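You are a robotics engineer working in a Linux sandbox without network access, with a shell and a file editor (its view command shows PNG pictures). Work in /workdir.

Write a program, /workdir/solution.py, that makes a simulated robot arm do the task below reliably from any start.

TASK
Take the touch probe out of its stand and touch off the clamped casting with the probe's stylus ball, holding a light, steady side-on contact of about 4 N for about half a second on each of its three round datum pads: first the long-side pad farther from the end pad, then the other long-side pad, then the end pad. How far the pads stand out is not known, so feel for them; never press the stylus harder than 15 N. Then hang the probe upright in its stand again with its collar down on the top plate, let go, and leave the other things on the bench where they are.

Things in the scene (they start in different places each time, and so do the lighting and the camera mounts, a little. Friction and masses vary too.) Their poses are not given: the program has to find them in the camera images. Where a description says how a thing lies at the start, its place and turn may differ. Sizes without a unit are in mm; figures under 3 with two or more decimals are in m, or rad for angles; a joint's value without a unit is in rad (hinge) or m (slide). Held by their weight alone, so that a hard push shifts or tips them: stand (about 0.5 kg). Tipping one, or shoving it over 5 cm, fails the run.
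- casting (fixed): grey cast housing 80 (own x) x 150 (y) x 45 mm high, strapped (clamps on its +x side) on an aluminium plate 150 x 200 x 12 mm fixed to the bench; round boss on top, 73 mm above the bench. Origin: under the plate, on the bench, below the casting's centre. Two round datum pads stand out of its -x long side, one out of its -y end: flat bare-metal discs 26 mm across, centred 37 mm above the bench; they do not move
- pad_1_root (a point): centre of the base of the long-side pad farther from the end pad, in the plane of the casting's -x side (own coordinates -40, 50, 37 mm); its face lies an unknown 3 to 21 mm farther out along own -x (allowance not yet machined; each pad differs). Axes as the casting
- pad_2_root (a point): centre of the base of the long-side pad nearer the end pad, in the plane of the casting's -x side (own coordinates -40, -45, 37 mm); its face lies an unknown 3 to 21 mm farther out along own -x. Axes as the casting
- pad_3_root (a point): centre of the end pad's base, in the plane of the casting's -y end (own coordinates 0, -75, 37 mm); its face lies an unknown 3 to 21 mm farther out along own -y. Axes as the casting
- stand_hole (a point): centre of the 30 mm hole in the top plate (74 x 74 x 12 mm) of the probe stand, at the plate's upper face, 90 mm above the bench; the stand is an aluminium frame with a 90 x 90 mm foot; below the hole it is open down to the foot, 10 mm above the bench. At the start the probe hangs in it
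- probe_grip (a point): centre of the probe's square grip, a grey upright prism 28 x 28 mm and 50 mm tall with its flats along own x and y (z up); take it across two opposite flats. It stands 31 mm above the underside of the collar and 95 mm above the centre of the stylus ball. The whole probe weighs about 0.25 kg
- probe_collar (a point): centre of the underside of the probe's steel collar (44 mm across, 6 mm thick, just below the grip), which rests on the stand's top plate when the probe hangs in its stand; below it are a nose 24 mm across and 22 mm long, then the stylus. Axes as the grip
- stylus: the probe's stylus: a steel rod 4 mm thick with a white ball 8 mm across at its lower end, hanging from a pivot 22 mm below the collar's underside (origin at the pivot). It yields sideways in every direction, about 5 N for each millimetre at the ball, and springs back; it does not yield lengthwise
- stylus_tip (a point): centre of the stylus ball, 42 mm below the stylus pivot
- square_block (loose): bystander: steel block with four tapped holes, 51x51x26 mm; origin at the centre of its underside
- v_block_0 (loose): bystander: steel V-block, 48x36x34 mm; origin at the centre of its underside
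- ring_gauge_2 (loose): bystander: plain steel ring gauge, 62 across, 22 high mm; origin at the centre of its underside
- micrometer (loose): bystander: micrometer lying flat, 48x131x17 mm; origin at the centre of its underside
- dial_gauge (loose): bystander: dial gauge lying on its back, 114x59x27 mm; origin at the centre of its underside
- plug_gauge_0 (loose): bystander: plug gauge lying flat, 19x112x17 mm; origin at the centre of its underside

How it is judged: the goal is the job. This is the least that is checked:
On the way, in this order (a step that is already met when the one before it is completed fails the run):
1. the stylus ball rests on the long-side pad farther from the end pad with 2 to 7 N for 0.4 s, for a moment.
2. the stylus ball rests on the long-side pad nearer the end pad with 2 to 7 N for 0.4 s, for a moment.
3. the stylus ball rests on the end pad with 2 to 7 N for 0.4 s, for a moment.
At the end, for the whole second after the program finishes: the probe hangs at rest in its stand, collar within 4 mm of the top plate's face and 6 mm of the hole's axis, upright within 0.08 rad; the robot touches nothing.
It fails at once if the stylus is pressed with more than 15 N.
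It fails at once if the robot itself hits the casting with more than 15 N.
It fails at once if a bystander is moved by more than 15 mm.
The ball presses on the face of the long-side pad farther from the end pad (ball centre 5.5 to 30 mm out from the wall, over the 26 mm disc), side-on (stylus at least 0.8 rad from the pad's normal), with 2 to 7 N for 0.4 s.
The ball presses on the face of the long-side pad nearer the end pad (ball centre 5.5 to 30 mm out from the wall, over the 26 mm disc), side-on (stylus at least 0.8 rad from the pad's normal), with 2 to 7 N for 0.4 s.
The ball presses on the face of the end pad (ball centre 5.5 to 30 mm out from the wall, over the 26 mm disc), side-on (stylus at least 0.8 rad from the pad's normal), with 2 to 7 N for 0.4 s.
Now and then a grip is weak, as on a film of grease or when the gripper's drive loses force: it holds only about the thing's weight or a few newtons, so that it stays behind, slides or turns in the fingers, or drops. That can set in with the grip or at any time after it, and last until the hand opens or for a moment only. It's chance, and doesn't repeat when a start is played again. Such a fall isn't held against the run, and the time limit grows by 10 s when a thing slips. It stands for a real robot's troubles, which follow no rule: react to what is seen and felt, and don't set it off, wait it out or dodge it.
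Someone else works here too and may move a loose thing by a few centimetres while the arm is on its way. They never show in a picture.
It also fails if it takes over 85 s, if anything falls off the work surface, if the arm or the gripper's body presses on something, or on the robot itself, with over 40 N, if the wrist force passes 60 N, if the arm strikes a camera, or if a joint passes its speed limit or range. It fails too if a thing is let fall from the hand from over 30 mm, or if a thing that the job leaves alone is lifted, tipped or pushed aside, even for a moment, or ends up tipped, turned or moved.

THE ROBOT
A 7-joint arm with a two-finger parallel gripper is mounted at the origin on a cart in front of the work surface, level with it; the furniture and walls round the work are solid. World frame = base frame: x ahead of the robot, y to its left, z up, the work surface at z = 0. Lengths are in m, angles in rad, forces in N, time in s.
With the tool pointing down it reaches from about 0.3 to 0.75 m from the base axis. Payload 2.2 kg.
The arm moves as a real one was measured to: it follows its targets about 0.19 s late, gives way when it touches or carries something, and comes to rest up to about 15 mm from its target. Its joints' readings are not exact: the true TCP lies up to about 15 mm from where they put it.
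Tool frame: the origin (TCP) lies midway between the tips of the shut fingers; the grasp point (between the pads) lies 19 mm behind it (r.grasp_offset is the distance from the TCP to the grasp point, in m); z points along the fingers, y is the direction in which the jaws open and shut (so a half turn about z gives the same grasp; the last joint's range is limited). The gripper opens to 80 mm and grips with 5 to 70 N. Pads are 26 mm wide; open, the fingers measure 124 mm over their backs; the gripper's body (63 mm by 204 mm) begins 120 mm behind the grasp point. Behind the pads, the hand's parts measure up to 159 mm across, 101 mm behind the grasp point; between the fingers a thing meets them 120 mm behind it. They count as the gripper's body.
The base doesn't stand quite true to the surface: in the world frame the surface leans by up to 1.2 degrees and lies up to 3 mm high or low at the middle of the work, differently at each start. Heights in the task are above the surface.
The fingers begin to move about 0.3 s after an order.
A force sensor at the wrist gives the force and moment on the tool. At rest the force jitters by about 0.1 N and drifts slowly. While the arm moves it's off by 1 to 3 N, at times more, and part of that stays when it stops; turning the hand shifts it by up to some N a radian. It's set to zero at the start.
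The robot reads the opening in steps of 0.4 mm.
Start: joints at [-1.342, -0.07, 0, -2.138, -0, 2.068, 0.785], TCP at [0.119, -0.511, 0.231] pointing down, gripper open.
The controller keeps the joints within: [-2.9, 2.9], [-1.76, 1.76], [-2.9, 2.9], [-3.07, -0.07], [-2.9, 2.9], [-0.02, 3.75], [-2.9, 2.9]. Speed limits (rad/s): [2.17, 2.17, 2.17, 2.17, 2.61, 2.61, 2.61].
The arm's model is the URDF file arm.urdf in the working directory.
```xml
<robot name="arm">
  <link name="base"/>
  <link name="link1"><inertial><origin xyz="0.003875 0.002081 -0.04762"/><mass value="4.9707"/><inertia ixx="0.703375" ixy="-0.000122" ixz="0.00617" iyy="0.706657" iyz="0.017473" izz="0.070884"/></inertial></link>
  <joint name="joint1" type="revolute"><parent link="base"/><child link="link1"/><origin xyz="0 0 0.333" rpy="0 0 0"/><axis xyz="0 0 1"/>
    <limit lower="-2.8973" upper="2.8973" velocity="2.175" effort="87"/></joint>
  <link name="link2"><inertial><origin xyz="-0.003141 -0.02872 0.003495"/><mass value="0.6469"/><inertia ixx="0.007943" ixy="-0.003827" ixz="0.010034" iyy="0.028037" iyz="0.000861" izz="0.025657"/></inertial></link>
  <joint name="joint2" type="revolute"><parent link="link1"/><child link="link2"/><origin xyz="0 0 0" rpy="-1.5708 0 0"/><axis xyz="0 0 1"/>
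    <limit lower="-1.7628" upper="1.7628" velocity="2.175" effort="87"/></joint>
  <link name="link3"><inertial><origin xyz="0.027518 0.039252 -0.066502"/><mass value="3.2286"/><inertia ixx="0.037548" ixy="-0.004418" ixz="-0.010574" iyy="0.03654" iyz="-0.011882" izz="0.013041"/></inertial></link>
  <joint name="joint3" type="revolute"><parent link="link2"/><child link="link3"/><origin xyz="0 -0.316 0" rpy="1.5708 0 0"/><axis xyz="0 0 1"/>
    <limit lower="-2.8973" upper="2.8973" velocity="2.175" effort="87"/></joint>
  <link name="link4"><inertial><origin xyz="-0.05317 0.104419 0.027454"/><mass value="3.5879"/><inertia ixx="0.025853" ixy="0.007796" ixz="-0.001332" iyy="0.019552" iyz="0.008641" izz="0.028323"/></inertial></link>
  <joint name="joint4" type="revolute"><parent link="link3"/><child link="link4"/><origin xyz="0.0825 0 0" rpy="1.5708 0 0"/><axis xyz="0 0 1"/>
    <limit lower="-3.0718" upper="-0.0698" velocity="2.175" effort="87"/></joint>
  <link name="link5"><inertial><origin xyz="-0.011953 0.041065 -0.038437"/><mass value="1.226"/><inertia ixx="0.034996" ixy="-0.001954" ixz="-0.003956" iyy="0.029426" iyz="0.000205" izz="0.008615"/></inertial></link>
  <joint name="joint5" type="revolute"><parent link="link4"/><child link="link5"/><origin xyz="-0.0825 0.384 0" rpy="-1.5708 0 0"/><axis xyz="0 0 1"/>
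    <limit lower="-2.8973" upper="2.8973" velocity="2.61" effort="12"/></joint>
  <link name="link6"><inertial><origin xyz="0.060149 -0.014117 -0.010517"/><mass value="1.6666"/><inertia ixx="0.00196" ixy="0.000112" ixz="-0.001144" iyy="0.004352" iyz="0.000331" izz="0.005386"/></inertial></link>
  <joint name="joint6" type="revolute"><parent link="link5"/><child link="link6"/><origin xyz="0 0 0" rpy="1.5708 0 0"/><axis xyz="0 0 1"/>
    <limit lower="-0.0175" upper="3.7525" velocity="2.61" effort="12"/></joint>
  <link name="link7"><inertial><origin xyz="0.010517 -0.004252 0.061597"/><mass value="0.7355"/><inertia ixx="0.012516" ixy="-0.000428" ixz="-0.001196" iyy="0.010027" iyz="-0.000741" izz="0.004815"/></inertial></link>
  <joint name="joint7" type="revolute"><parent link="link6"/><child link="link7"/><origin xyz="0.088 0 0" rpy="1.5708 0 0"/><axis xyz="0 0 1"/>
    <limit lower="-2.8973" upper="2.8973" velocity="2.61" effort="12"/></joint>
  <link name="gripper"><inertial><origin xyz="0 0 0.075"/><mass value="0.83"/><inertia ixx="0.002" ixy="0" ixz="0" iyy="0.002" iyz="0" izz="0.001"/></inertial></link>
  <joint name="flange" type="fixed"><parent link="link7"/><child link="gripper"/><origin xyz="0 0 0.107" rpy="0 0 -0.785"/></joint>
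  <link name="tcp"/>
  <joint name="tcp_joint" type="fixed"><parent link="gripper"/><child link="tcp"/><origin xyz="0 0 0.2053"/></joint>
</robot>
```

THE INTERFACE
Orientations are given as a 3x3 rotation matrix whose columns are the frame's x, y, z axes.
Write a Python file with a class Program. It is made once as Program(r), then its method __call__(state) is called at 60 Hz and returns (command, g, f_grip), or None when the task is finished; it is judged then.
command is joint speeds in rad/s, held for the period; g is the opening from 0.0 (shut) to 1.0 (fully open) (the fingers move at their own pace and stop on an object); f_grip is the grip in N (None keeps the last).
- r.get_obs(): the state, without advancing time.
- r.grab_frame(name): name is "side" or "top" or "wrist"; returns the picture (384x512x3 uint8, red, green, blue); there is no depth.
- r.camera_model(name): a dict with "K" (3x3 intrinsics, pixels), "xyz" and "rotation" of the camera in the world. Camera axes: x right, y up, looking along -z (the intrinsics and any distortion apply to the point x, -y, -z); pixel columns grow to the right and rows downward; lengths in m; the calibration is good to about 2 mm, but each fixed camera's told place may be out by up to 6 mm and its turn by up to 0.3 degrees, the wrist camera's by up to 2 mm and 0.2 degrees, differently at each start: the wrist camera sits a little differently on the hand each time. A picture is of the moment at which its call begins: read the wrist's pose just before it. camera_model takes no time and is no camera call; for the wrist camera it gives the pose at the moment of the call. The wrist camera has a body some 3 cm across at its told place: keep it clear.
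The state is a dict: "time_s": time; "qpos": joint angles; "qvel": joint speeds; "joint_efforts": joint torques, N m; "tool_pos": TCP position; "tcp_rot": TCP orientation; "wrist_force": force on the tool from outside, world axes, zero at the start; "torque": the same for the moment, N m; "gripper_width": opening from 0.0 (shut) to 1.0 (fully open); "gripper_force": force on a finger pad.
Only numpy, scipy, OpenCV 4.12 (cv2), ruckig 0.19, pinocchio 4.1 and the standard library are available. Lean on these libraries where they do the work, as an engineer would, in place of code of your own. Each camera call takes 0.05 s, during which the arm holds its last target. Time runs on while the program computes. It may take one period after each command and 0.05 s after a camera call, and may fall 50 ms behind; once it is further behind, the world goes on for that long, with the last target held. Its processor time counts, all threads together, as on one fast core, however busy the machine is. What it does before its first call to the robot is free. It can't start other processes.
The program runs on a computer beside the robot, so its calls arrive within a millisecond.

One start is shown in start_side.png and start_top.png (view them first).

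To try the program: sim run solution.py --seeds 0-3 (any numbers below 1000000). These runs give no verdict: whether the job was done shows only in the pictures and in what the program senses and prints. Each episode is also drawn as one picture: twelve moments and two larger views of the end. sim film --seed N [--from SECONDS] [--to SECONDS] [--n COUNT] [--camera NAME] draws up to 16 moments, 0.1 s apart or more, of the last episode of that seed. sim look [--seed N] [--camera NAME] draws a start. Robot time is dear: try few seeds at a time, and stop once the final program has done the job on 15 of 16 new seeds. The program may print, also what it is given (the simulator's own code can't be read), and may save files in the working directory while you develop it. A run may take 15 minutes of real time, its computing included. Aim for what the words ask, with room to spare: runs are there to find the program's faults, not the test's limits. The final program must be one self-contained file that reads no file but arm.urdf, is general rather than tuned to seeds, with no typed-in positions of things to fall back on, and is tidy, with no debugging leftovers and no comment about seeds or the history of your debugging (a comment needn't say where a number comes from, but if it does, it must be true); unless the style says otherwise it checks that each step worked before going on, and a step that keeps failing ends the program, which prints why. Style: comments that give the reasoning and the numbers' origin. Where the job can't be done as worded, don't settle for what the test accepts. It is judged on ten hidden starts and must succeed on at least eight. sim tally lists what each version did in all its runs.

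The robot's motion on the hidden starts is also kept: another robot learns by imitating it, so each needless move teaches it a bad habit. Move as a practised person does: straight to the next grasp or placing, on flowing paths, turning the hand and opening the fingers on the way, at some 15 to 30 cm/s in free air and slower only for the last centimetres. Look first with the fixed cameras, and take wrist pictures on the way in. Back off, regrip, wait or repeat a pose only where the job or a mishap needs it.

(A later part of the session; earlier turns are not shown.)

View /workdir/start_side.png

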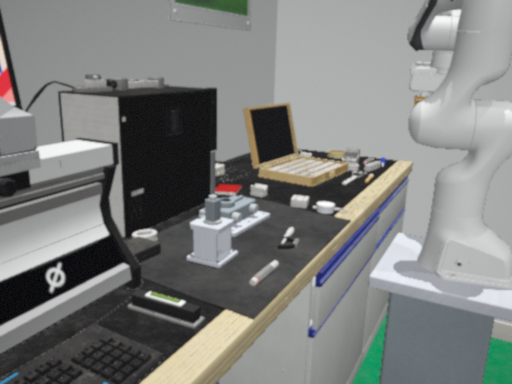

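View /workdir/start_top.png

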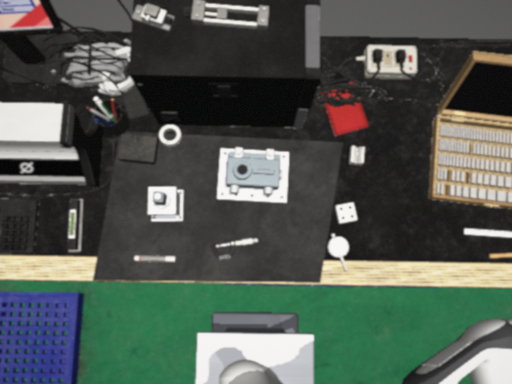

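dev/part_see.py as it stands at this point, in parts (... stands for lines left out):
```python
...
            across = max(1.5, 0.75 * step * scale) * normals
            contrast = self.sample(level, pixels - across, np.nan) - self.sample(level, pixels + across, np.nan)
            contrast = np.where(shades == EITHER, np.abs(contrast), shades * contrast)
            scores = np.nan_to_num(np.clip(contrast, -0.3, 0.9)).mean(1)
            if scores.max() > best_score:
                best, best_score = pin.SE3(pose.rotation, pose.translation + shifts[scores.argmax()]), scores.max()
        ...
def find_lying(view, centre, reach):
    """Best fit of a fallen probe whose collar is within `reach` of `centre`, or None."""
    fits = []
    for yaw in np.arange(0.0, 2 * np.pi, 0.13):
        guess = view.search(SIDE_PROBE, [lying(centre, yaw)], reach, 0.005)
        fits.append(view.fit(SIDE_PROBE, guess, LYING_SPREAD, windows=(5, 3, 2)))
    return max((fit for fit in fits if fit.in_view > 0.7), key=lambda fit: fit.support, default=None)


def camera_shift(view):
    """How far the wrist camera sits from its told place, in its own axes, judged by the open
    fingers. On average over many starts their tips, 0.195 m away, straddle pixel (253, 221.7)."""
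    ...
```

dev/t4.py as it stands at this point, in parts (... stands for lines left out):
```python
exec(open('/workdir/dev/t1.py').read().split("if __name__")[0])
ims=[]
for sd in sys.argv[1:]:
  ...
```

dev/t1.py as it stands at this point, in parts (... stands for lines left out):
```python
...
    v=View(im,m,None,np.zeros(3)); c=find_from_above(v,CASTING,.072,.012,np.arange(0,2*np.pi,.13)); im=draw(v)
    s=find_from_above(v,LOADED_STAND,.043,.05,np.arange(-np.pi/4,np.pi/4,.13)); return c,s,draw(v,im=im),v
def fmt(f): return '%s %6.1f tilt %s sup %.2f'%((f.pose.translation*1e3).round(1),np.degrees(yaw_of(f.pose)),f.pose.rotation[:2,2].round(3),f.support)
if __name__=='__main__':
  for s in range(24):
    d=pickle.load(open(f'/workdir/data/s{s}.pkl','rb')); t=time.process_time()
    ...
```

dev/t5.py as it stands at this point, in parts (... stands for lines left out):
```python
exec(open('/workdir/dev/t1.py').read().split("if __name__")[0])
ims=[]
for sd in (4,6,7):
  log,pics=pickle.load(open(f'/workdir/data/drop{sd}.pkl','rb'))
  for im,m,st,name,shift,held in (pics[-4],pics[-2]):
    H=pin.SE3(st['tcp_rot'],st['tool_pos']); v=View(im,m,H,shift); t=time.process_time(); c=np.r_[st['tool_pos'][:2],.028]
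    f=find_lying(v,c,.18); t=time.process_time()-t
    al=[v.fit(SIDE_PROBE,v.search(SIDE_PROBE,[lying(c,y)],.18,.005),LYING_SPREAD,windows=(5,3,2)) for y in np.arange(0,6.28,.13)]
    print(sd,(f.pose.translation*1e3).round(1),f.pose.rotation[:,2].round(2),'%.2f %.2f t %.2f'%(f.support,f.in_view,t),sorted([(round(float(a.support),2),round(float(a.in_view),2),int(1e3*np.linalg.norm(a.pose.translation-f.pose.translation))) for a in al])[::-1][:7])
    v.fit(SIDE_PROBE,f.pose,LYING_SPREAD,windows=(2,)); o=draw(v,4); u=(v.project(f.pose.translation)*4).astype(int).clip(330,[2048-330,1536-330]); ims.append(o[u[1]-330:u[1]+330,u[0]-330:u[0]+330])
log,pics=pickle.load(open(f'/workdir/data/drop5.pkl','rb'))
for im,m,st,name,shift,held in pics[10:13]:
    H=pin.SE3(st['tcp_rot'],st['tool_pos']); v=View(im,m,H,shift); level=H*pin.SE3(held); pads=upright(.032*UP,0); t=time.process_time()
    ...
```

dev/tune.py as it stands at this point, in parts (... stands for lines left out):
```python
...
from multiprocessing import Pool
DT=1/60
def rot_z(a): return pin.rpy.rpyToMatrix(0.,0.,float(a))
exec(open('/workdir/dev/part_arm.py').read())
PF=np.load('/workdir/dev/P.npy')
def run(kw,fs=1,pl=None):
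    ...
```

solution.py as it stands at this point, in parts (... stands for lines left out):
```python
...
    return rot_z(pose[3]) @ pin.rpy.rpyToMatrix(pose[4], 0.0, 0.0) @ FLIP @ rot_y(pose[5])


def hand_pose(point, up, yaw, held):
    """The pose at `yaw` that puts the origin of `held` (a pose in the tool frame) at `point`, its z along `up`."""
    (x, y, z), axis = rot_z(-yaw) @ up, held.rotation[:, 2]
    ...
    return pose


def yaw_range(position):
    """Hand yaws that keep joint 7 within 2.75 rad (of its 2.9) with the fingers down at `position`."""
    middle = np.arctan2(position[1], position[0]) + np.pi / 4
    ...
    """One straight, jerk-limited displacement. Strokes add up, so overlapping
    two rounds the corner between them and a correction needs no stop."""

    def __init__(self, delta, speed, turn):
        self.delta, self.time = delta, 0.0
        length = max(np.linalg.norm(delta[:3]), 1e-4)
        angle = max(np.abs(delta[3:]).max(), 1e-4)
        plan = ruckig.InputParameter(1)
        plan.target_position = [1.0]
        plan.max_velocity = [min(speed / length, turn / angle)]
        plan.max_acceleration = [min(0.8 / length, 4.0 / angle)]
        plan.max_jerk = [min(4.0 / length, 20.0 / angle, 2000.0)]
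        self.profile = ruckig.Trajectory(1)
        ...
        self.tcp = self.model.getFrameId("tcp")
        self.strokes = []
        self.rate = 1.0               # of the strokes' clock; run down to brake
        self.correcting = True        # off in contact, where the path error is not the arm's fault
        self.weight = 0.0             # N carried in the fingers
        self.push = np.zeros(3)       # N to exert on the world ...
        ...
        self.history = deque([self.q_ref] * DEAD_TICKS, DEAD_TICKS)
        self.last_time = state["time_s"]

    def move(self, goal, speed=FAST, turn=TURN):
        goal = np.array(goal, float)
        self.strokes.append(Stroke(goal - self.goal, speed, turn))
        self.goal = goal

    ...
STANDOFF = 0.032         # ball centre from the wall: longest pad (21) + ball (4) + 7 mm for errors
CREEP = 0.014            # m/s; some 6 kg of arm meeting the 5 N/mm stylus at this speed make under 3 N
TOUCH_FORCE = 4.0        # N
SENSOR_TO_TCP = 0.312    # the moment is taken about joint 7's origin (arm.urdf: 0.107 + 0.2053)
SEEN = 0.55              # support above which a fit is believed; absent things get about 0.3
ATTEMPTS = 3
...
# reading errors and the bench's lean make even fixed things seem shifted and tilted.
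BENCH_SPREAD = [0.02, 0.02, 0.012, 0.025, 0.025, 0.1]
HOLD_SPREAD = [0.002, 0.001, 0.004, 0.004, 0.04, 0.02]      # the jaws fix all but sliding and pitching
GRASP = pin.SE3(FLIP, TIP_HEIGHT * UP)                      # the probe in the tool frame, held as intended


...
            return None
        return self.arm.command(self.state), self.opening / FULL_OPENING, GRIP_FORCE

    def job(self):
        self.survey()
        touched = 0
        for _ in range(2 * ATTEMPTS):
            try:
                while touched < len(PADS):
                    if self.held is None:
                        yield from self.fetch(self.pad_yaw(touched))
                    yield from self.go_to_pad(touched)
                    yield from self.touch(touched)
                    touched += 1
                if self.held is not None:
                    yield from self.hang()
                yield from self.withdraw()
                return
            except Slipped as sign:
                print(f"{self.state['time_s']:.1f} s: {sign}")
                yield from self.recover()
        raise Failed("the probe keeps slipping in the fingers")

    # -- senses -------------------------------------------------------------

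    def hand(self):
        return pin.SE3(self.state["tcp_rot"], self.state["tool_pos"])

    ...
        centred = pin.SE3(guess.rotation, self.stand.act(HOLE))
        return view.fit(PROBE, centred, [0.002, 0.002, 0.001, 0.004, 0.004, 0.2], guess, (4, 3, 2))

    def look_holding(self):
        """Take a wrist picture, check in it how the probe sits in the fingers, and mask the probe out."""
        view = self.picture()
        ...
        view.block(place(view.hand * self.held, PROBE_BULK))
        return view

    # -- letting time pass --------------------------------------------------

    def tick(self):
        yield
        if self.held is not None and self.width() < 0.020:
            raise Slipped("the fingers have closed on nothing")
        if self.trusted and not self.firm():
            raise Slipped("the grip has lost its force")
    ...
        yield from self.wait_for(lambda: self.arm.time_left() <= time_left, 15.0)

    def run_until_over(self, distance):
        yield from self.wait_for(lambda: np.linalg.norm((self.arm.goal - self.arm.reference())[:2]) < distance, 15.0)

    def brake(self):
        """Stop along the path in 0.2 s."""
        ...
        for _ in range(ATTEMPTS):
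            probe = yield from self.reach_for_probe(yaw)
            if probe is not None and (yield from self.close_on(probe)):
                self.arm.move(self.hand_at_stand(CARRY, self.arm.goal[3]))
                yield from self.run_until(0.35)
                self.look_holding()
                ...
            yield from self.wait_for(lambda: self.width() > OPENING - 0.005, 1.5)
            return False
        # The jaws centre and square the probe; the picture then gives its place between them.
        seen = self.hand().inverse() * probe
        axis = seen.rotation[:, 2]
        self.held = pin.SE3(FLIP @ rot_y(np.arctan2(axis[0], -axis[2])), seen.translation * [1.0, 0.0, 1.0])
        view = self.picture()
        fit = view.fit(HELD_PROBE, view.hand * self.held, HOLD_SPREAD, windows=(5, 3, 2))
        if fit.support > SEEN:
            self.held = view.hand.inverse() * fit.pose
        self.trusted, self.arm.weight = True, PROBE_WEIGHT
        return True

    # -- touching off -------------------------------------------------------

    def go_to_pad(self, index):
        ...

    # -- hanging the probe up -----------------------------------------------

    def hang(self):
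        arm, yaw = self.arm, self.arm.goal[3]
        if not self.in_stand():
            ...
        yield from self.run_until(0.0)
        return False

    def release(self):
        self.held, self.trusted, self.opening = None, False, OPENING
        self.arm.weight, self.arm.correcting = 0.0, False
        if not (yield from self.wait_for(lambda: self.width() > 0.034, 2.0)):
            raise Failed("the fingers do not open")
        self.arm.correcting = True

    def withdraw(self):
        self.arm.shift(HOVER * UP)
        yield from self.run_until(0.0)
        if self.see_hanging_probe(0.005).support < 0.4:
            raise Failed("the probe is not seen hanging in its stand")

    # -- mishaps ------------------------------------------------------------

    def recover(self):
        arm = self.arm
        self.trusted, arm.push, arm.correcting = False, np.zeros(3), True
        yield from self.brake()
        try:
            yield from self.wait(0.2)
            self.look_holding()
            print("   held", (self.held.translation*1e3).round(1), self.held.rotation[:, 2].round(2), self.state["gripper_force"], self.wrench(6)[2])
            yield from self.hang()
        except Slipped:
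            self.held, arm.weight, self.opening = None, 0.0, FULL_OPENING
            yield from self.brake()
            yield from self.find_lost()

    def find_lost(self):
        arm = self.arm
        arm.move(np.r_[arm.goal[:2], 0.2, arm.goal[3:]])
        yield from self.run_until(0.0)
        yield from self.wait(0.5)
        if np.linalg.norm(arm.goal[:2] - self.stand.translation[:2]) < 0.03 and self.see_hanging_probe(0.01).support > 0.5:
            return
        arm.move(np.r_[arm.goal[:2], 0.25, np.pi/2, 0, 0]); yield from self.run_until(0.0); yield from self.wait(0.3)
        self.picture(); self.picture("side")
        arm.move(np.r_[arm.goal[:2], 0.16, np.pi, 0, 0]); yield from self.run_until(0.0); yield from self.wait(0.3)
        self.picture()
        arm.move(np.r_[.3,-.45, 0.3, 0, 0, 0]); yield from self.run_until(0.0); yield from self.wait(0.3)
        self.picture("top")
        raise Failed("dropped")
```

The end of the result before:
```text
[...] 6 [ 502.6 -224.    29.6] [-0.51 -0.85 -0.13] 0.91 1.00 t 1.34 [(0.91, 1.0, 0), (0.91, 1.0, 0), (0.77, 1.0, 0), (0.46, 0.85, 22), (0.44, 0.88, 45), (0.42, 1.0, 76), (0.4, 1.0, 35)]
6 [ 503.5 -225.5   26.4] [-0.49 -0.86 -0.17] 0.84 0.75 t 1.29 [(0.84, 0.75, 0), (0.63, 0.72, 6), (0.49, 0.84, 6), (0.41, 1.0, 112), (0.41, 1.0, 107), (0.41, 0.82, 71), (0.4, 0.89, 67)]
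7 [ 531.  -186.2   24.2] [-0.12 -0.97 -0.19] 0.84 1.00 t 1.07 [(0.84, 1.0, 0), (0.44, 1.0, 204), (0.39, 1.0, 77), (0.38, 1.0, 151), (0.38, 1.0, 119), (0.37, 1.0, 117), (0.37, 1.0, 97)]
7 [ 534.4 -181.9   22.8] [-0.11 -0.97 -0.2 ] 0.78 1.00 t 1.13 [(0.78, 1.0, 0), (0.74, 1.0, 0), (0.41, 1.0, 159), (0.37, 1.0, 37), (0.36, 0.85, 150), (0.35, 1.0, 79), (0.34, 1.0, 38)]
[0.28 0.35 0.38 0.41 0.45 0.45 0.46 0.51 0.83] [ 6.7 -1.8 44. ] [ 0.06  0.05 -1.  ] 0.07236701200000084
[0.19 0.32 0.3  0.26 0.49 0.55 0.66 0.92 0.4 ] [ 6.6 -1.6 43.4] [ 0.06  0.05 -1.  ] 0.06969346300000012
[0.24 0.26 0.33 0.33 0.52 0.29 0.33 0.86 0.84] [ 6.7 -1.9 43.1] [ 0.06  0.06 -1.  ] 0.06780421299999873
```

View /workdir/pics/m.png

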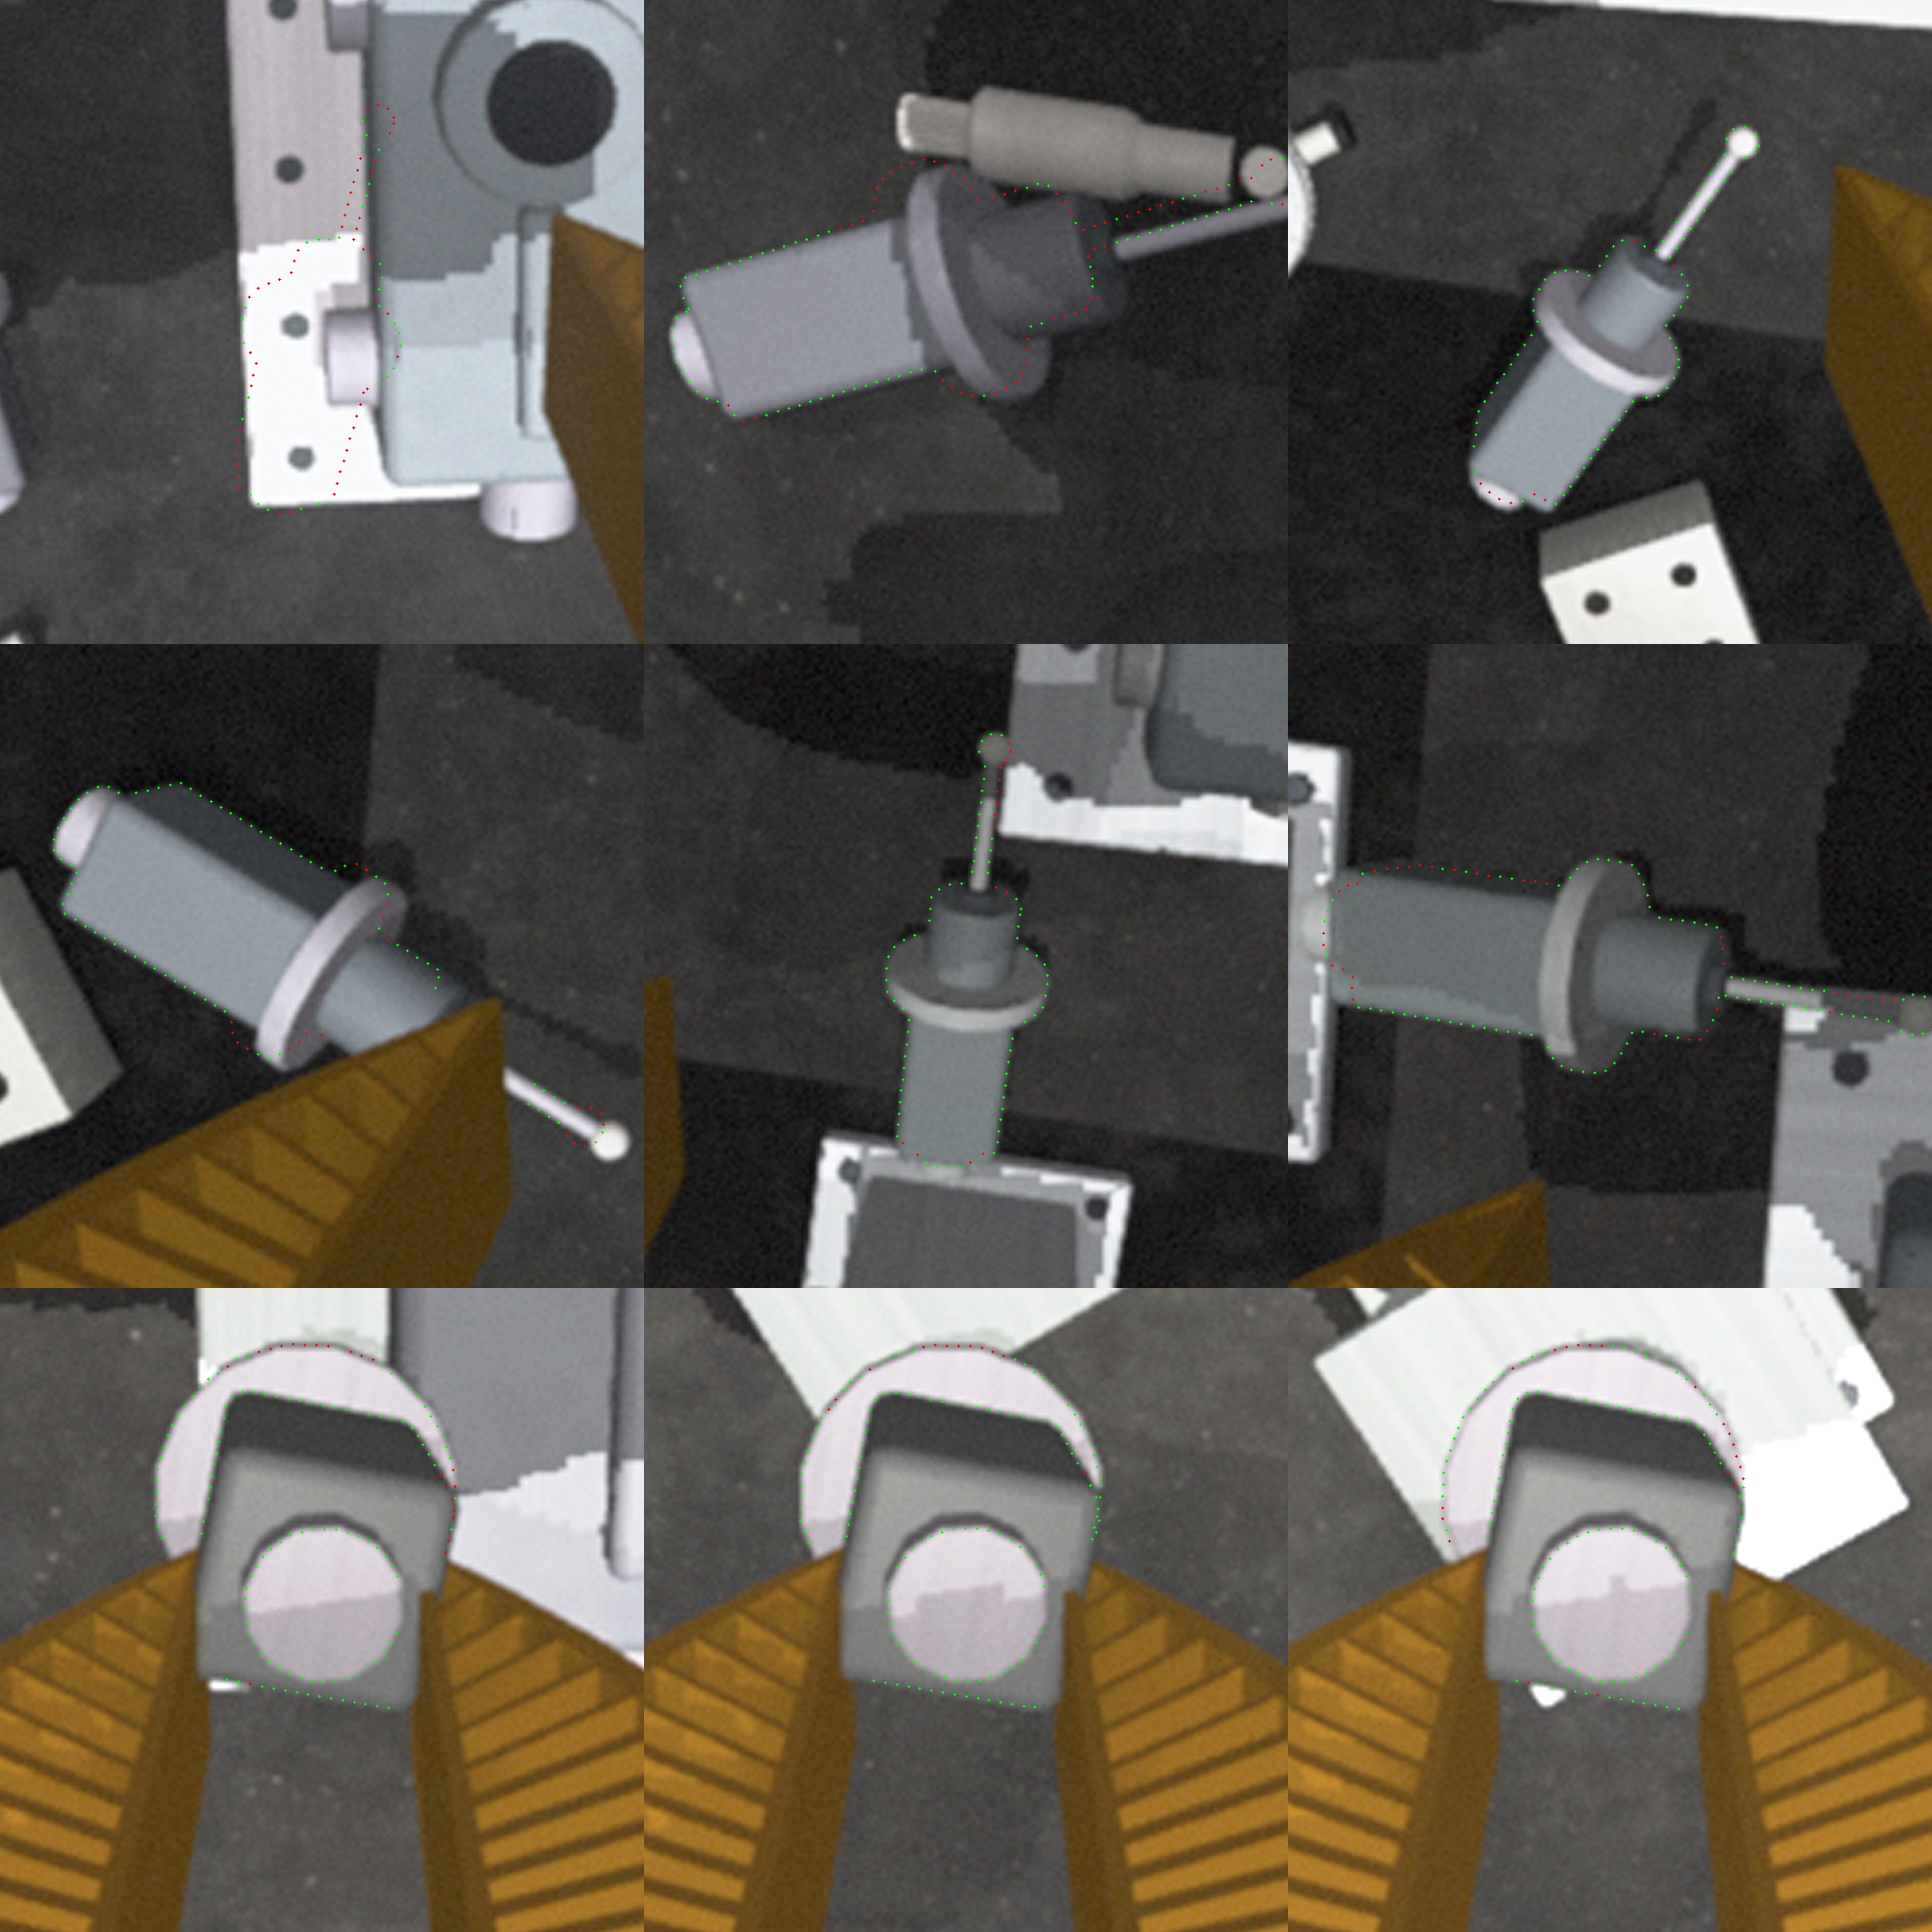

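```bash
cd /workdir; python3 - <<'E'
s=open('dev/part_see.py').read()
a=s.index("    fits = []\n    for yaw in np.arange(0.0, 2 * np.pi"); b=s.index("def camera_shift")
s=s[:a]+'''    fits = []
    for yaw in np.arange(0.0, 2 * np.pi, 0.2):
        rough = view.search(SIDE_PROBE, [lying(centre, yaw)], reach, 0.007)
        # The outline changes across the picture, so search again with the one seen at that place.
        guess = view.search(SIDE_PROBE, [lying(rough.translation, yaw + turn) for turn in (-0.07, 0.0, 0.07)], 0.012, 0.002)
        fits.append(view.fit(SIDE_PROBE, guess, LYING_SPREAD, windows=(4, 3, 2)))
    return max((fit for fit in fits if fit.in_view > 0.7), key=lambda fit: fit.support, default=None)


'''+s[b:]
s=s.replace("np.clip(contrast, -0.3, 0.9)","np.clip(contrast, -0.3, CAP)")+"CAP=.9\n"
open('dev/part_see.py','w').write(s)
E
cat > dev/t6.py <<'E'
exec(open('/workdir/dev/t1.py').read().split("if __name__")[0])
for CAP in (.9,.5,.3):
 for sd in (4,6,7):
  log,pics=pickle.load(open(f'/workdir/data/drop{sd}.pkl','rb'))
  for im,m,st,name,shift,held in (pics[-4],pics[-2]):
    H=pin.SE3(st['tcp_rot'],st['tool_pos']); v=View(im,m,H,shift); t=time.process_time(); c=np.r_[st['tool_pos'][:2],.028]
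    f=find_lying(v,c,.18); t=time.process_time()-t
    print(CAP,sd,(f.pose.translation*1e3).round(1),f.pose.rotation[:,2].round(2),'%.2f %.2f t %.2f'%(f.support,f.in_view,t))
log,pics=pickle.load(open(f'/workdir/data/drop5.pkl','rb')); c=top(*pics[1][:2])[0].pose
for im,m,st,name,shift,held in pics[6:11]:
    H=pin.SE3(st['tcp_rot'],st['tool_pos']); v=View(im,m,H,shift); v.block(place(H*pin.SE3(held),PROBE_BULK))
    f=v.fit(CASTING,c,[.02,.02,.012,.025,.025,.1],v.search(CASTING,[c],.03,.005),(8,5,3,2)); c=f.pose
    print(fmt(f),c.actInv(H.act(np.array([6.7,-1.8,44])/1e3+.064*np.array([-.06,-.05,1])))*1e3, st['tool_pos'])
E
OMP_NUM_THREADS=1 python3 dev/t6.py
```

```text
0.9 4 [549.9  -9.8  26.9] [ 0.73  0.66 -0.18] 0.39 1.00 t 0.57
0.9 4 [417.  -35.9  25.8] [ 0.21 -0.97 -0.14] 0.72 1.00 t 0.57
0.9 6 [ 502.6 -224.    29.5] [-0.51 -0.85 -0.13] 0.88 1.00 t 0.48
0.9 6 [ 503.  -221.4   32.4] [-0.51 -0.85 -0.12] 0.78 0.73 t 0.50
0.9 7 [ 530.9 -186.3   24. ] [-0.12 -0.97 -0.19] 0.85 1.00 t 0.50
0.9 7 [ 534.6 -181.6   23.7] [-0.1  -0.97 -0.21] 0.72 1.00 t 0.51
0.5 4 [516.8  13.9  26.4] [-0.25 -0.95 -0.17] 0.40 1.00 t 0.51
0.5 4 [415.8 -31.   26.4] [ 0.21 -0.97 -0.15] 0.85 1.00 t 0.53
0.5 6 [ 502.6 -224.    29.5] [-0.51 -0.85 -0.13] 0.88 1.00 t 0.52
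0.5 6 [ 531.2 -122.4   25.2] [-0.98  0.05 -0.19] 0.45 1.00 t 0.55
0.5 7 [ 530.9 -186.3   24. ] [-0.12 -0.97 -0.19] 0.85 1.00 t 0.52
0.5 7 [ 534.6 -181.7   23.7] [-0.1  -0.97 -0.21] 0.70 1.00 t 0.53
0.3 4 [516.8  13.9  26.4] [-0.25 -0.95 -0.17] 0.40 1.00 t 0.53
0.3 4 [415.8 -31.   26.4] [ 0.21 -0.97 -0.15] 0.85 1.00 t 0.57
0.3 6 [ 502.6 -224.    29.5] [-0.51 -0.85 -0.13] 0.88 1.00 t 0.55
0.3 6 [ 531.2 -122.4   25.2] [-0.98  0.05 -0.19] 0.45 1.00 t 0.56
0.3 7 [ 530.9 -186.3   24. ] [-0.12 -0.97 -0.19] 0.85 1.00 t 0.56
0.3 7 [ 534.6 -181.7   23.7] [-0.1  -0.97 -0.21] 0.70 1.00 t 0.59
[594.3 -40.    4.1]   -8.5 tilt [-0.008 -0.01 ] sup 1.00 [-98.65765446 104.18995175  92.81520342] [0.51619153 0.07664005 0.20548995]
[592.8 -37.3   3.6]   -8.3 tilt [-0.01 -0.  ] sup 0.99 [-83.74939346  51.82079171  30.82776438] [0.52240253 0.0251075  0.14173582]
[592.8 -36.8   3.4]   -8.2 tilt [-0.011 -0.002] sup 0.99 [-53.45018438  49.01674859   7.92594196] [0.55090443 0.01797169 0.11903359]
[590.8 -36.3   2.2]   -8.1 tilt [-0.006 -0.   ] sup 0.99 [-72.17988741 -27.99591351  10.036817  ] [ 0.5188739  -0.05533097  0.11988738]
[590.3 -36.9   1.9]   -8.2 tilt [-0.007  0.002] sup 0.98 [-57.23686867 -43.76466331  12.2560365 ] [ 0.53080246 -0.07358674  0.1218782 ]
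```

```bash
cd /workdir; python3 - <<'E'
def edit(fn):
    global s,cur
    cur=fn; s=open(fn).read()
def rep(a,b):
    global s
    assert a in s,a
    s=s.replace(a,b)
def between(a,b,new):
    global s
    i=s.index(a); j=s.index(b,i) if b else len(s); s=s[:i]+new+s[j:]
def save(): open(cur,'w').write(s)
edit('dev/part_see.py'); rep("CAP=.9\n",""); rep("-0.3, CAP)","-0.3, 0.7)"); save()
edit('dev/part_arm.py')
between("def hand_pose","def yaw_range",'''def hand_pose(point, up, yaw, held, tilt=0.0):
    """The pose at `yaw` that puts the origin of `held` (a pose in the tool frame) at `point`
    and its z along `up`, or `tilt` from there about the jaws' axis."""
    up, axis = rot_z(-yaw) @ up, held.rotation[:, 2]
    pitch = hold_angle(held) - np.arcsin(up[0] / np.hypot(axis[0], axis[2]))
    axis = FLIP @ rot_y(pitch) @ axis
    pose = np.r_[point, yaw, np.arctan2(axis[1], axis[2]) - np.arctan2(up[1], up[2]), pitch - tilt]
    pose[:3] -= hand_rotation(pose) @ held.translation
    return pose


def hold_angle(held):
    """By how much a thing in the tool frame is pitched from being in line with the fingers."""
    return np.arctan2(held.rotation[0, 2], -held.rotation[2, 2])


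''')
rep("def __init__(self, delta, speed, turn):","def __init__(self, delta, speed, briskness):")
rep("min(speed / length, turn / angle)","min(speed / length, TURN / angle)")
rep("[min(0.8 / length, 4.0 / angle)]","[briskness * min(0.8 / length, 4.0 / angle)]      # m/s^2, rad/s^2")
rep("def move(self, goal, speed=FAST, turn=TURN):","def move(self, goal, speed=FAST):")
rep("speed, turn))","speed, self.briskness))")
rep("        self.correcting = True ","        self.briskness = 1.0          # share of the usual acceleration\n        self.correcting = True ")
save()
edit('dev/part_task.py')
between("    def job(self):","    # -- senses",'''    def job(self):
        self.survey()
        touched, mishaps = 0, 0
        while mishaps < 2 * ATTEMPTS:
            try:
                if mishaps:
                    yield from self.recover()
                while touched < len(PADS):
                    if self.held is None:
                        yield from self.fetch(self.pad_yaw(touched))
                    yield from self.go_to_pad(touched)
                    yield from self.touch(touched)
                    touched += 1
                if self.held is not None:
                    yield from self.hang(self.arm.goal[3])
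                yield from self.withdraw()
                return
            except Slipped as sign:
                print(f"{self.state['time_s']:.1f} s: {sign}")
                mishaps += 1
        raise Failed("the probe keeps slipping in the fingers")

''')
between("    def look_holding(self):","    # -- letting time",'''    def fit_held(self, view):
        thing = HELD_PROBE if abs(hold_angle(self.held)) < 0.5 else SIDE_PROBE
        expected = view.hand * self.held
        fits = [view.fit(thing, expected, HOLD_SPREAD, windows=(5, 3, 2))]
        if fits[0].support < 0.65:
            # Try the ways it can go between flat jaws: sliding, and pitching about the pads' centre.
            pads = upright(expected.actInv(view.hand.act(-self.r.grasp_offset * UP)), 0.0)
            for slide in np.arange(-0.024, 0.037, 0.005):
                poses = [expected * pads * pin.SE3(rot_y(pitch), -slide * UP) * pads.inverse()
                         for pitch in np.arange(-0.4, 0.41, 0.1)]
                fit = view.fit(thing, view.search(thing, poses, 0.004, 0.002), SLIP_SPREAD, windows=(8, 5, 3, 2))
                if fit.support > max(fits[0].support + 0.1, 0.65) and fit.in_view > 0.3:
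                    fits.append(fit)
        return max(fits, key=lambda fit: fit.support)

    def look_holding(self):
        """Take a wrist picture, check in it how the probe sits in the fingers, and mask the probe out."""
        view = self.picture()
        fit = self.fit_held(view)
        if fit.support < 0.4:
            raise Slipped("the probe is not seen in the fingers")
        # Under 4 mm at the ball is within the fit's scatter.
        if fit.support > SEEN and np.linalg.norm(fit.pose.act(BALL) - (view.hand * self.held).act(BALL)) > 0.004:
            self.held = view.hand.inverse() * fit.pose
            if self.trusted:
                raise Slipped("the probe has moved in the fingers")
        view.block(place(view.hand * self.held, PROBE_BULK))
        return view

''')
rep("GRASP = pin.SE3","SLIP_SPREAD = [0.004, 0.003, 0.006, 0.05, 0.08, 0.15]       # less so if they have only the grip's end\nGRASP = pin.SE3")
rep('''        yield
        if self.held is not None and''','''        yield
        # The reading's own offset reaches 9 N, and nothing in this job takes more than a few on top.
        if np.linalg.norm(self.wrench(5)[:3]) > 25.0:
            raise Failed("the hand has run into something")
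        if self.held is not None and''')
rep('''        yield from self.wait_for(lambda: np.linalg.norm((self.arm.goal - self.arm.reference())[:2]) < distance, 15.0)
''','''        """Let the strokes run until the hand is within `distance` of being over its goal."""
        def rest():
            x, y, _, _, roll, pitch = self.arm.goal - self.arm.reference()
            return np.hypot(x, y) + 0.08 * np.hypot(roll, pitch)      # the ball is 0.08 m beyond the TCP

        yield from self.wait_for(lambda: rest() < distance, 15.0)

    def lower(self, goal, speed, force):
        """Move down to `goal` unless the upward force rises by `force` first; say whether it did."""
        zero = self.wrench(20)
        self.arm.move(goal, speed)
        met = yield from self.wait_for(lambda: (self.wrench() - zero)[2] > force, self.arm.time_left() + 0.3)
        self.arm.cancel()
        return met
''')
rep('''                self.arm.move(self.hand_at_stand(CARRY, self.arm.goal[3]))''','''                self.trusted = True
                self.arm.move(self.hand_at_stand(CARRY, self.arm.goal[3]))''')
between("        seen = self.hand().inverse() * probe","    # -- touching off",'''        seen = self.hand().inverse() * probe
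        self.held = pin.SE3(FLIP @ rot_y(hold_angle(seen)), seen.translation * [1.0, 0.0, 1.0])
        view = self.picture()
        fit = self.fit_held(view)
        if fit.support > SEEN:
            self.held = view.hand.inverse() * fit.pose
        self.arm.weight = PROBE_WEIGHT
        return True

''')
between("    def hang(self):","    def release",'''    def hang(self, yaw):
        arm = self.arm
        if not self.in_stand():
            height = CARRY if self.trusted else CARRY + 0.015      # room for a doubtful hold to slide
            # Straight up first, for the ball to pass over the casting and the stand.
            rise = self.hand_at_stand(height, yaw)[2] - arm.goal[2]
            if rise > 0.005:
                arm.shift(rise * UP)
                yield from self.run_until(0.45)
            arm.move(self.hand_at_stand(height, yaw))
            yield from self.run_until(0.3)
            self.see_stand(self.look_holding(), STAND, 0.03)
            arm.move(self.hand_at_stand(height, yaw))
            yield from self.run_until_over(0.012)      # gone before the ball, with its 11 mm of room, is at the hole
        for _ in range(ATTEMPTS):
            if (yield from self.seat(yaw)):
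                yield from self.release()
                return
        raise Failed("the probe's nose does not go into the stand")

    def seat(self, yaw):
        """Lower the probe until the stand takes it; say whether it is then down on its collar."""
        arm = self.arm

        def height():
            return self.stand.actInv(self.probe().translation)[2] - HOLE[2]

        def carried():
            return (self.wrench() - zero)[2] > LANDED

        if height() > 0.018:
            # The nose (22 mm long) has only 3 mm of room: line it up from a picture taken just above the hole.
            arm.move(self.hand_at_stand(0.028, yaw), 0.15)
            yield from self.run_until(0.3)
            self.see_stand(self.look_holding(), STAND, 0.005)
            arm.move(self.hand_at_stand(0.028, yaw))
            yield from self.run_until(0.25)
        zero = self.wrench(30)
        if height() > 0.010:
            arm.move(self.hand_at_stand(0.005, yaw), 0.05)
            yield from self.wait_for(lambda: arm.time_left() < 0.15 or carried(), 2.0)
        if height() > 0.002 and not carried():
            arm.move(self.hand_at_stand(-0.007, yaw), CREEP)
            yield from self.wait_for(carried, arm.time_left() + 0.3)
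        arm.cancel()
        if height() < 0.007:      # the pictures give heights to some 3 mm; a nose caught on the rim reads 22
            return True
        arm.shift(0.015 * UP)
        yield from self.run_until(0.0)
        return False

''')
rep("self.arm.weight, self.arm.correcting = 0.0, False","self.arm.weight, self.arm.briskness, self.arm.correcting = 0.0, 1.0, False")
rep("SENSOR_TO_TCP =","LANDED = 3.2             # N of rise in the upward force: the probe's weight and a little more\nSENSOR_TO_TCP =")
between("    def withdraw(self):",None,'''    def withdraw(self):
        """Rise off the probe, fingers down, and check that it hangs as it should."""
        goal = self.grasp_pose(self.stand * upright(HOLE, self.arm.goal[3] - yaw_of(self.stand)), self.arm.goal[3])
        self.arm.move(np.r_[goal[:3] + HOVER * UP, self.arm.goal[3], goal[4:]])
        yield from self.run_until(0.0)
        if self.see_hanging_probe(0.005).support < 0.4:
            raise Failed("the probe is not seen hanging in its stand")

    # -- mishaps ------------------------------------------------------------

    def recover(self):
        """After a slip: end with the probe either well held or hanging in its stand."""
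        arm = self.arm
        off_pad = -0.008 * arm.push / max(np.linalg.norm(arm.push), 1.0)
        self.trusted, arm.push, arm.correcting = False, np.zeros(3), True
        yield from self.brake()
        if self.held is None or self.width() < 0.020:
            yield from self.retrieve()
            return
        yield from self.wait(0.15)
        self.look_holding()
        if self.casting.actInv(self.probe().act(BALL))[2] < 0.020 and not self.in_stand():
            yield from self.regrip_standing()
        slid = np.linalg.norm(self.held.translation - GRASP.translation)
        self.trusted = self.firm() and slid < 0.008 and abs(hold_angle(self.held)) < 0.12 and not self.in_stand()
        arm.briskness = 1.0 if self.trusted else 0.4      # a weak grip has little to spare for acceleration
        arm.shift(off_pad)
        if not self.trusted:
            yield from self.put_back()

    def regrip_standing(self):
        """The probe has slid down until it stands on its ball, and would topple if the hand rose.
        If the fingers slide on it, go down along it; then renew the grip too briefly for it to fall."""
        arm = self.arm
        slid = self.held.translation[2] - TIP_HEIGHT
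        start, zero = self.state["tool_pos"][2], self.wrench(6)

        def gone_down():
            return start - self.state["tool_pos"][2]

        # Uncorrected, the arm is a soft spring: stopping at 5.5 N keeps the stylus under about 10.
        arm.correcting, arm.weight = False, 0.0
        arm.shift(-(slid + 0.015) * UP, CREEP)
        yield from self.wait_for(lambda: gone_down() > slid - 0.002 or (self.wrench() - zero)[2] > 5.5, arm.time_left())
        arm.cancel()
        arm.shift(self.state["tool_pos"] - arm.goal[:3])
        if gone_down() > slid / 2:
            self.held.translation[2] -= gone_down()
            self.opening = 0.034
            yield from self.wait(0.12)
            self.opening = 0.0
            yield from self.wait(0.6)
        arm.correcting, arm.weight = True, PROBE_WEIGHT
        self.look_holding()

    def put_back(self):
        """Hang the probe up however it is held, so that it can be taken afresh."""
        if abs(hold_angle(self.held)) > 1.15:
            # Held crosswise, it would need a level hand, too near the bench. Laid across the
            # stand, it can be taken again at a slant that splits the quarter turn in two.
            probe = yield from self.lay_on_stand()
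            yield from self.take_lying(probe, 0.037, 0.87)
        if abs(hold_angle(self.held)) < 0.5:
            yield from self.hang(self.arm.goal[3])
        else:
            # Both slants lean the hand over the bench's middle, where there is room for it.
            yield from self.hang(-self.outward())
            yield from self.withdraw()

    def outward(self):
        """The yaw that points across the bench, from the casting's side of the stand to the other."""
        return np.copysign(np.pi / 2, self.stand.translation[1] - self.casting.translation[1])

    def retrieve(self):
        """The probe has left the fingers: it has stayed in its stand, or has fallen."""
        arm = self.arm
        self.held, self.opening, arm.weight, arm.briskness = None, FULL_OPENING, 0.0, 1.0
        spot = arm.goal[:3].copy()
        arm.shift(max(self.stand.act(HOLE)[2] + TIP_HEIGHT + CARRY - spot[2], 0.0) * UP)
        yield from self.run_until(0.2)
        if np.linalg.norm((spot - self.stand.translation)[:2]) < 0.08:
            arm.move_level(np.r_[self.stand.act(HOLE), arm.goal[3], 0.0, 0.0])
            yield from self.run_until(0.0)
            if self.see_hanging_probe(0.01).support > 0.5:
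                return
        probe = yield from self.look_for_fallen(spot)
        yield from self.take_lying(probe, 0.028, 0.0)
        yield from self.put_back()

    def look_for_fallen(self, spot):
        """From 0.25 m up, the part of the picture above the fingers covers 0.5 by 0.2 m of bench."""
        x = min(spot[0], self.casting.translation[0] - 0.07)      # no farther out than when probing
        for aside in (-0.04, -0.19, 0.11):
            y = np.clip(spot[1] + aside, -0.42, 0.35)
            self.arm.move([x, y, 0.25, np.pi / 2, 0.0, 0.0])
            yield from self.run_until(0.0)
            yield from self.wait(0.2)
            view = self.picture()
            on_bench = np.array([x, y + 0.04, self.stand.translation[2] + 0.022])
            for centre, reach in ((on_bench, 0.2), (self.casting.act(0.08 * UP), 0.08)):
                fit = find_lying(view, centre, reach)
                if fit is not None and fit.support > 0.6:
                    return fit.pose
        raise Failed("the fallen probe is not to be seen")

    def take_lying(self, probe, along, lean):
        """Grip a lying probe `along` its length from the collar, the hand leaning towards its cap."""
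        arm, self.opening = self.arm, 0.048      # narrow, as it may lie close to other things

        def grasp(height):
            point, axis = probe.act(along * UP), probe.rotation[:, 2]
            low, high = yaw_range(point)
            yaw = nearest_turn(np.arctan2(-axis[1], -axis[0]), (low + high) / 2, 2 * np.pi)
            pose = np.r_[point + height * UP, np.clip(yaw, low, high), 0.0, lean]
            pose[:3] += 0.007 * hand_rotation(pose)[:, 2]      # the tips pass the axis, yet clear what it lies on
            return pose

        for _ in range(ATTEMPTS):
            if arm.goal[2] > grasp(0.05)[2]:
                arm.move_level(grasp(0.05))
                yield from self.run_until(0.3)
            arm.move(grasp(0.05))
            yield from self.run_until(0.0)
            yield from self.wait(0.2)
            view = self.picture()
            turned = [pin.SE3(rot_z(turn) @ probe.rotation, probe.translation) for turn in np.arange(-0.3, 0.31, 0.06)]
            fit = view.fit(SIDE_PROBE, view.search(SIDE_PROBE, turned, 0.024, 0.002), LYING_SPREAD)
            if fit.support < 0.5:
                continue
            probe = fit.pose
            arm.move(grasp(0.03))
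            yield from self.run_until(0.1)
            yield from self.lower(grasp(0.0), 0.04, 3.0)
            if self.state["tool_pos"][2] < grasp(0.006)[2] and (yield from self.close_on(probe)):
                return
        raise Failed("could not get hold of the lying probe")

    def lay_on_stand(self):
        """Lay the probe across the top plate; return its pose. The collar's rim settles 6 mm into
        the hole, which stops it from rolling and leaves its axis 16 mm up, nearly level."""
        arm = self.arm
        yaw = nearest_turn(yaw_of(self.stand), self.outward(), np.pi / 2)

        def over(height):
            collar = self.stand.act(HOLE + (0.016 + height) * UP) + rot_z(yaw) @ [0.003, 0.0, 0.0]
            return hand_pose(collar, self.stand.rotation[:, 2], yaw, self.held, -np.pi / 2 - 0.06)

        arm.shift((over(0.05)[2] - arm.goal[2]) * UP)
        yield from self.run_until(0.3)
        arm.move(over(0.05))
        yield from self.run_until(0.1)
        self.see_stand(self.look_holding(), STAND, 0.03)
        arm.move(over(0.012), 0.1)
        yield from self.run_until(0.0)
        yield from self.lower(over(-0.008), CREEP, LANDED)
        probe = self.probe()
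        yield from self.release()
        return probe
''')
rep("            self.held.translation[2] -= gone_down()\n","            self.held = upright(-gone_down() * UP, 0.0) * self.held\n")
save()
E
cat dev/part_head.py dev/part_see.py dev/part_arm.py dev/part_task.py > solution.py
cat > dev/ikcheck.py <<'E'
import sys; sys.path.insert(0,'/workdir')
from solution import *
np.set_printoptions(precision=2,suppress=True,linewidth=150)
for x,y in ((.44,.33),(.53,.32),(.51,.23),(.45,.25),(.45,-.35),(.53,-.26),(.49,-.39),(.5,-.25)):
  for dy in (-.4,.4):
    a=Arm(); q=np.array([-1.342,-.07,0,-2.138,0,2.068,.785]); a.jacobian(q); T=pin.updateFramePlacement(a.model,a.data,a.tcp)
    a.start(dict(tcp_rot=T.rotation.copy(),tool_pos=T.translation.copy(),qpos=q,time_s=0)); o=np.copysign(np.pi/2,y); hy=np.clip(-o,*yaw_range([x,y])); Q=[];E=[];W=[]
    for k,g in enumerate(([x,y,.15,o+dy,0,0],[x,y,.1,o+dy,0,.87],[x,y,.22,o+dy,0,.87],[x,y,.22,hy,0,-.8],[x,y,.12,hy,0,-.8],[x,y,.18,hy,0,0])):
        a.move(g)
        while a.time_left()>0:
            c=a.command(dict(time_s=a.last_time+DT,qpos=a.history[0])); 
            if k: Q.append(np.r_[a.q_ref,a.speed]); a.jacobian(a.q_ref); E.append(np.linalg.norm(pin.updateFramePlacement(a.model,a.data,a.tcp).translation-a.reference()[:3])); W.append(a.data.oMi[7].translation.copy())
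    Q=np.array(Q); print(x,y,dy,Q[:,3:7].min(0),Q[:,3:7].max(0),np.abs(Q[:,7:]).max(0),'%.4f'%max(E),np.array(W).max(0),np.array(W).min(0)[2].round(2))
E
python3 dev/ikcheck.py
```

```text
0.44 0.33 -0.4 [-2.7  -0.18  1.88 -1.7 ] [-1.92  1.96  3.01  2.75] [0.66 0.68 0.   1.17 5.68 1.68 6.5 ] 0.0000 [0.54 0.33 0.53] 0.3
0.44 0.33 0.4 [-2.49 -0.02  1.8  -1.62] [-1.83  1.06  2.6   2.75] [0.69 0.74 0.   0.91 2.04 1.45 3.37] 0.0000 [0.55 0.33 0.53] 0.3
0.53 0.32 -0.4 [-2.46 -0.13  1.8  -1.57] [-1.61  1.75  2.93  2.75] [0.58 0.69 0.   1.25 4.65 1.66 5.65] 0.0000 [0.62 0.32 0.53] 0.3
0.53 0.32 0.4 [-2.25 -0.02  1.7  -1.53] [-1.5   1.04  2.54  2.75] [0.58 0.77 0.   1.03 1.97 1.46 3.12] 0.0000 [0.63 0.32 0.53] 0.3
0.51 0.23 -0.4 [-2.61 -0.11  1.85 -1.62] [-1.86  1.62  2.87  2.75] [0.74 0.65 0.   1.1  3.92 1.48 5.06] 0.0000 [0.59 0.23 0.53] 0.3
0.51 0.23 0.4 [-2.41 -0.01  1.71 -1.63] [-1.77  1.06  2.52  2.75] [0.64 0.87 0.   0.98 2.03 1.44 3.05] 0.0000 [0.6  0.23 0.53] 0.3
0.45 0.25 -0.4 [-2.77 -0.13  1.89 -1.68] [-2.03  1.75  2.91  2.75] [0.81 0.67 0.   1.08 4.37 1.48 5.43] 0.0000 [0.53 0.25 0.53] 0.3
0.45 0.25 0.4 [-2.57 -0.02  1.78 -1.68] [-1.96  1.07  2.55  2.75] [0.69 0.86 0.   0.87 2.06 1.43 3.19] 0.0000 [0.55 0.25 0.53] 0.3
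0.45 -0.35 -0.4 [-2.46 -1.3   1.86 -1.45] [-1.82  0.05  2.64  2.84] [0.67 0.71 0.   0.97 2.61 1.46 3.42] 0.0000 [ 0.54 -0.13  0.53] 0.3
0.45 -0.35 0.4 [-2.66 -1.98  1.94 -1.45] [-1.9   0.23  3.05  2.84] [0.64 0.6  0.   1.11 6.19 1.65 6.96] 0.0000 [ 0.52 -0.13  0.53] 0.3
0.53 -0.26 -0.4 [-2.33 -1.1   1.73 -1.24] [-1.65  0.02  2.53  2.84] [0.61 0.83 0.   0.98 2.12 1.46 3.05] 0.0000 [ 0.62 -0.04  0.53] 0.3
0.53 -0.26 0.4 [-2.53 -1.65  1.84 -1.24] [-1.75  0.12  2.89  2.84] [0.68 0.64 0.   1.14 4.13 1.53 5.22] 0.0000 [ 0.6  -0.04  0.53] 0.3
0.49 -0.39 -0.4 [-2.28 -1.28  1.79 -1.46] [-1.57  0.05  2.63  2.84] [0.6  0.67 0.   1.1  2.54 1.45 3.36] 0.0000 [ 0.58 -0.17  0.53] 0.3
0.49 -0.39 0.4 [-2.49 -1.95  1.89 -1.46] [-1.66  0.23  3.04  2.84] [0.53 0.62 0.   1.2  6.13 1.73 6.92] 0.0000 [ 0.56 -0.17  0.53] 0.3
0.5 -0.25 -0.4 [-2.43 -1.12  1.74 -1.25] [-1.79  0.02  2.54  2.84] [0.64 0.84 0.   0.94 2.16 1.44 3.1 ] 0.0000 [ 0.59 -0.03  0.53] 0.3
0.5 -0.25 0.4 [-2.63 -1.68  1.88 -1.25] [-1.88  0.13  2.9   2.84] [0.74 0.64 0.   1.09 4.2  1.49 5.3 ] 0.0000 [ 0.57 -0.03  0.53] 0.3
```

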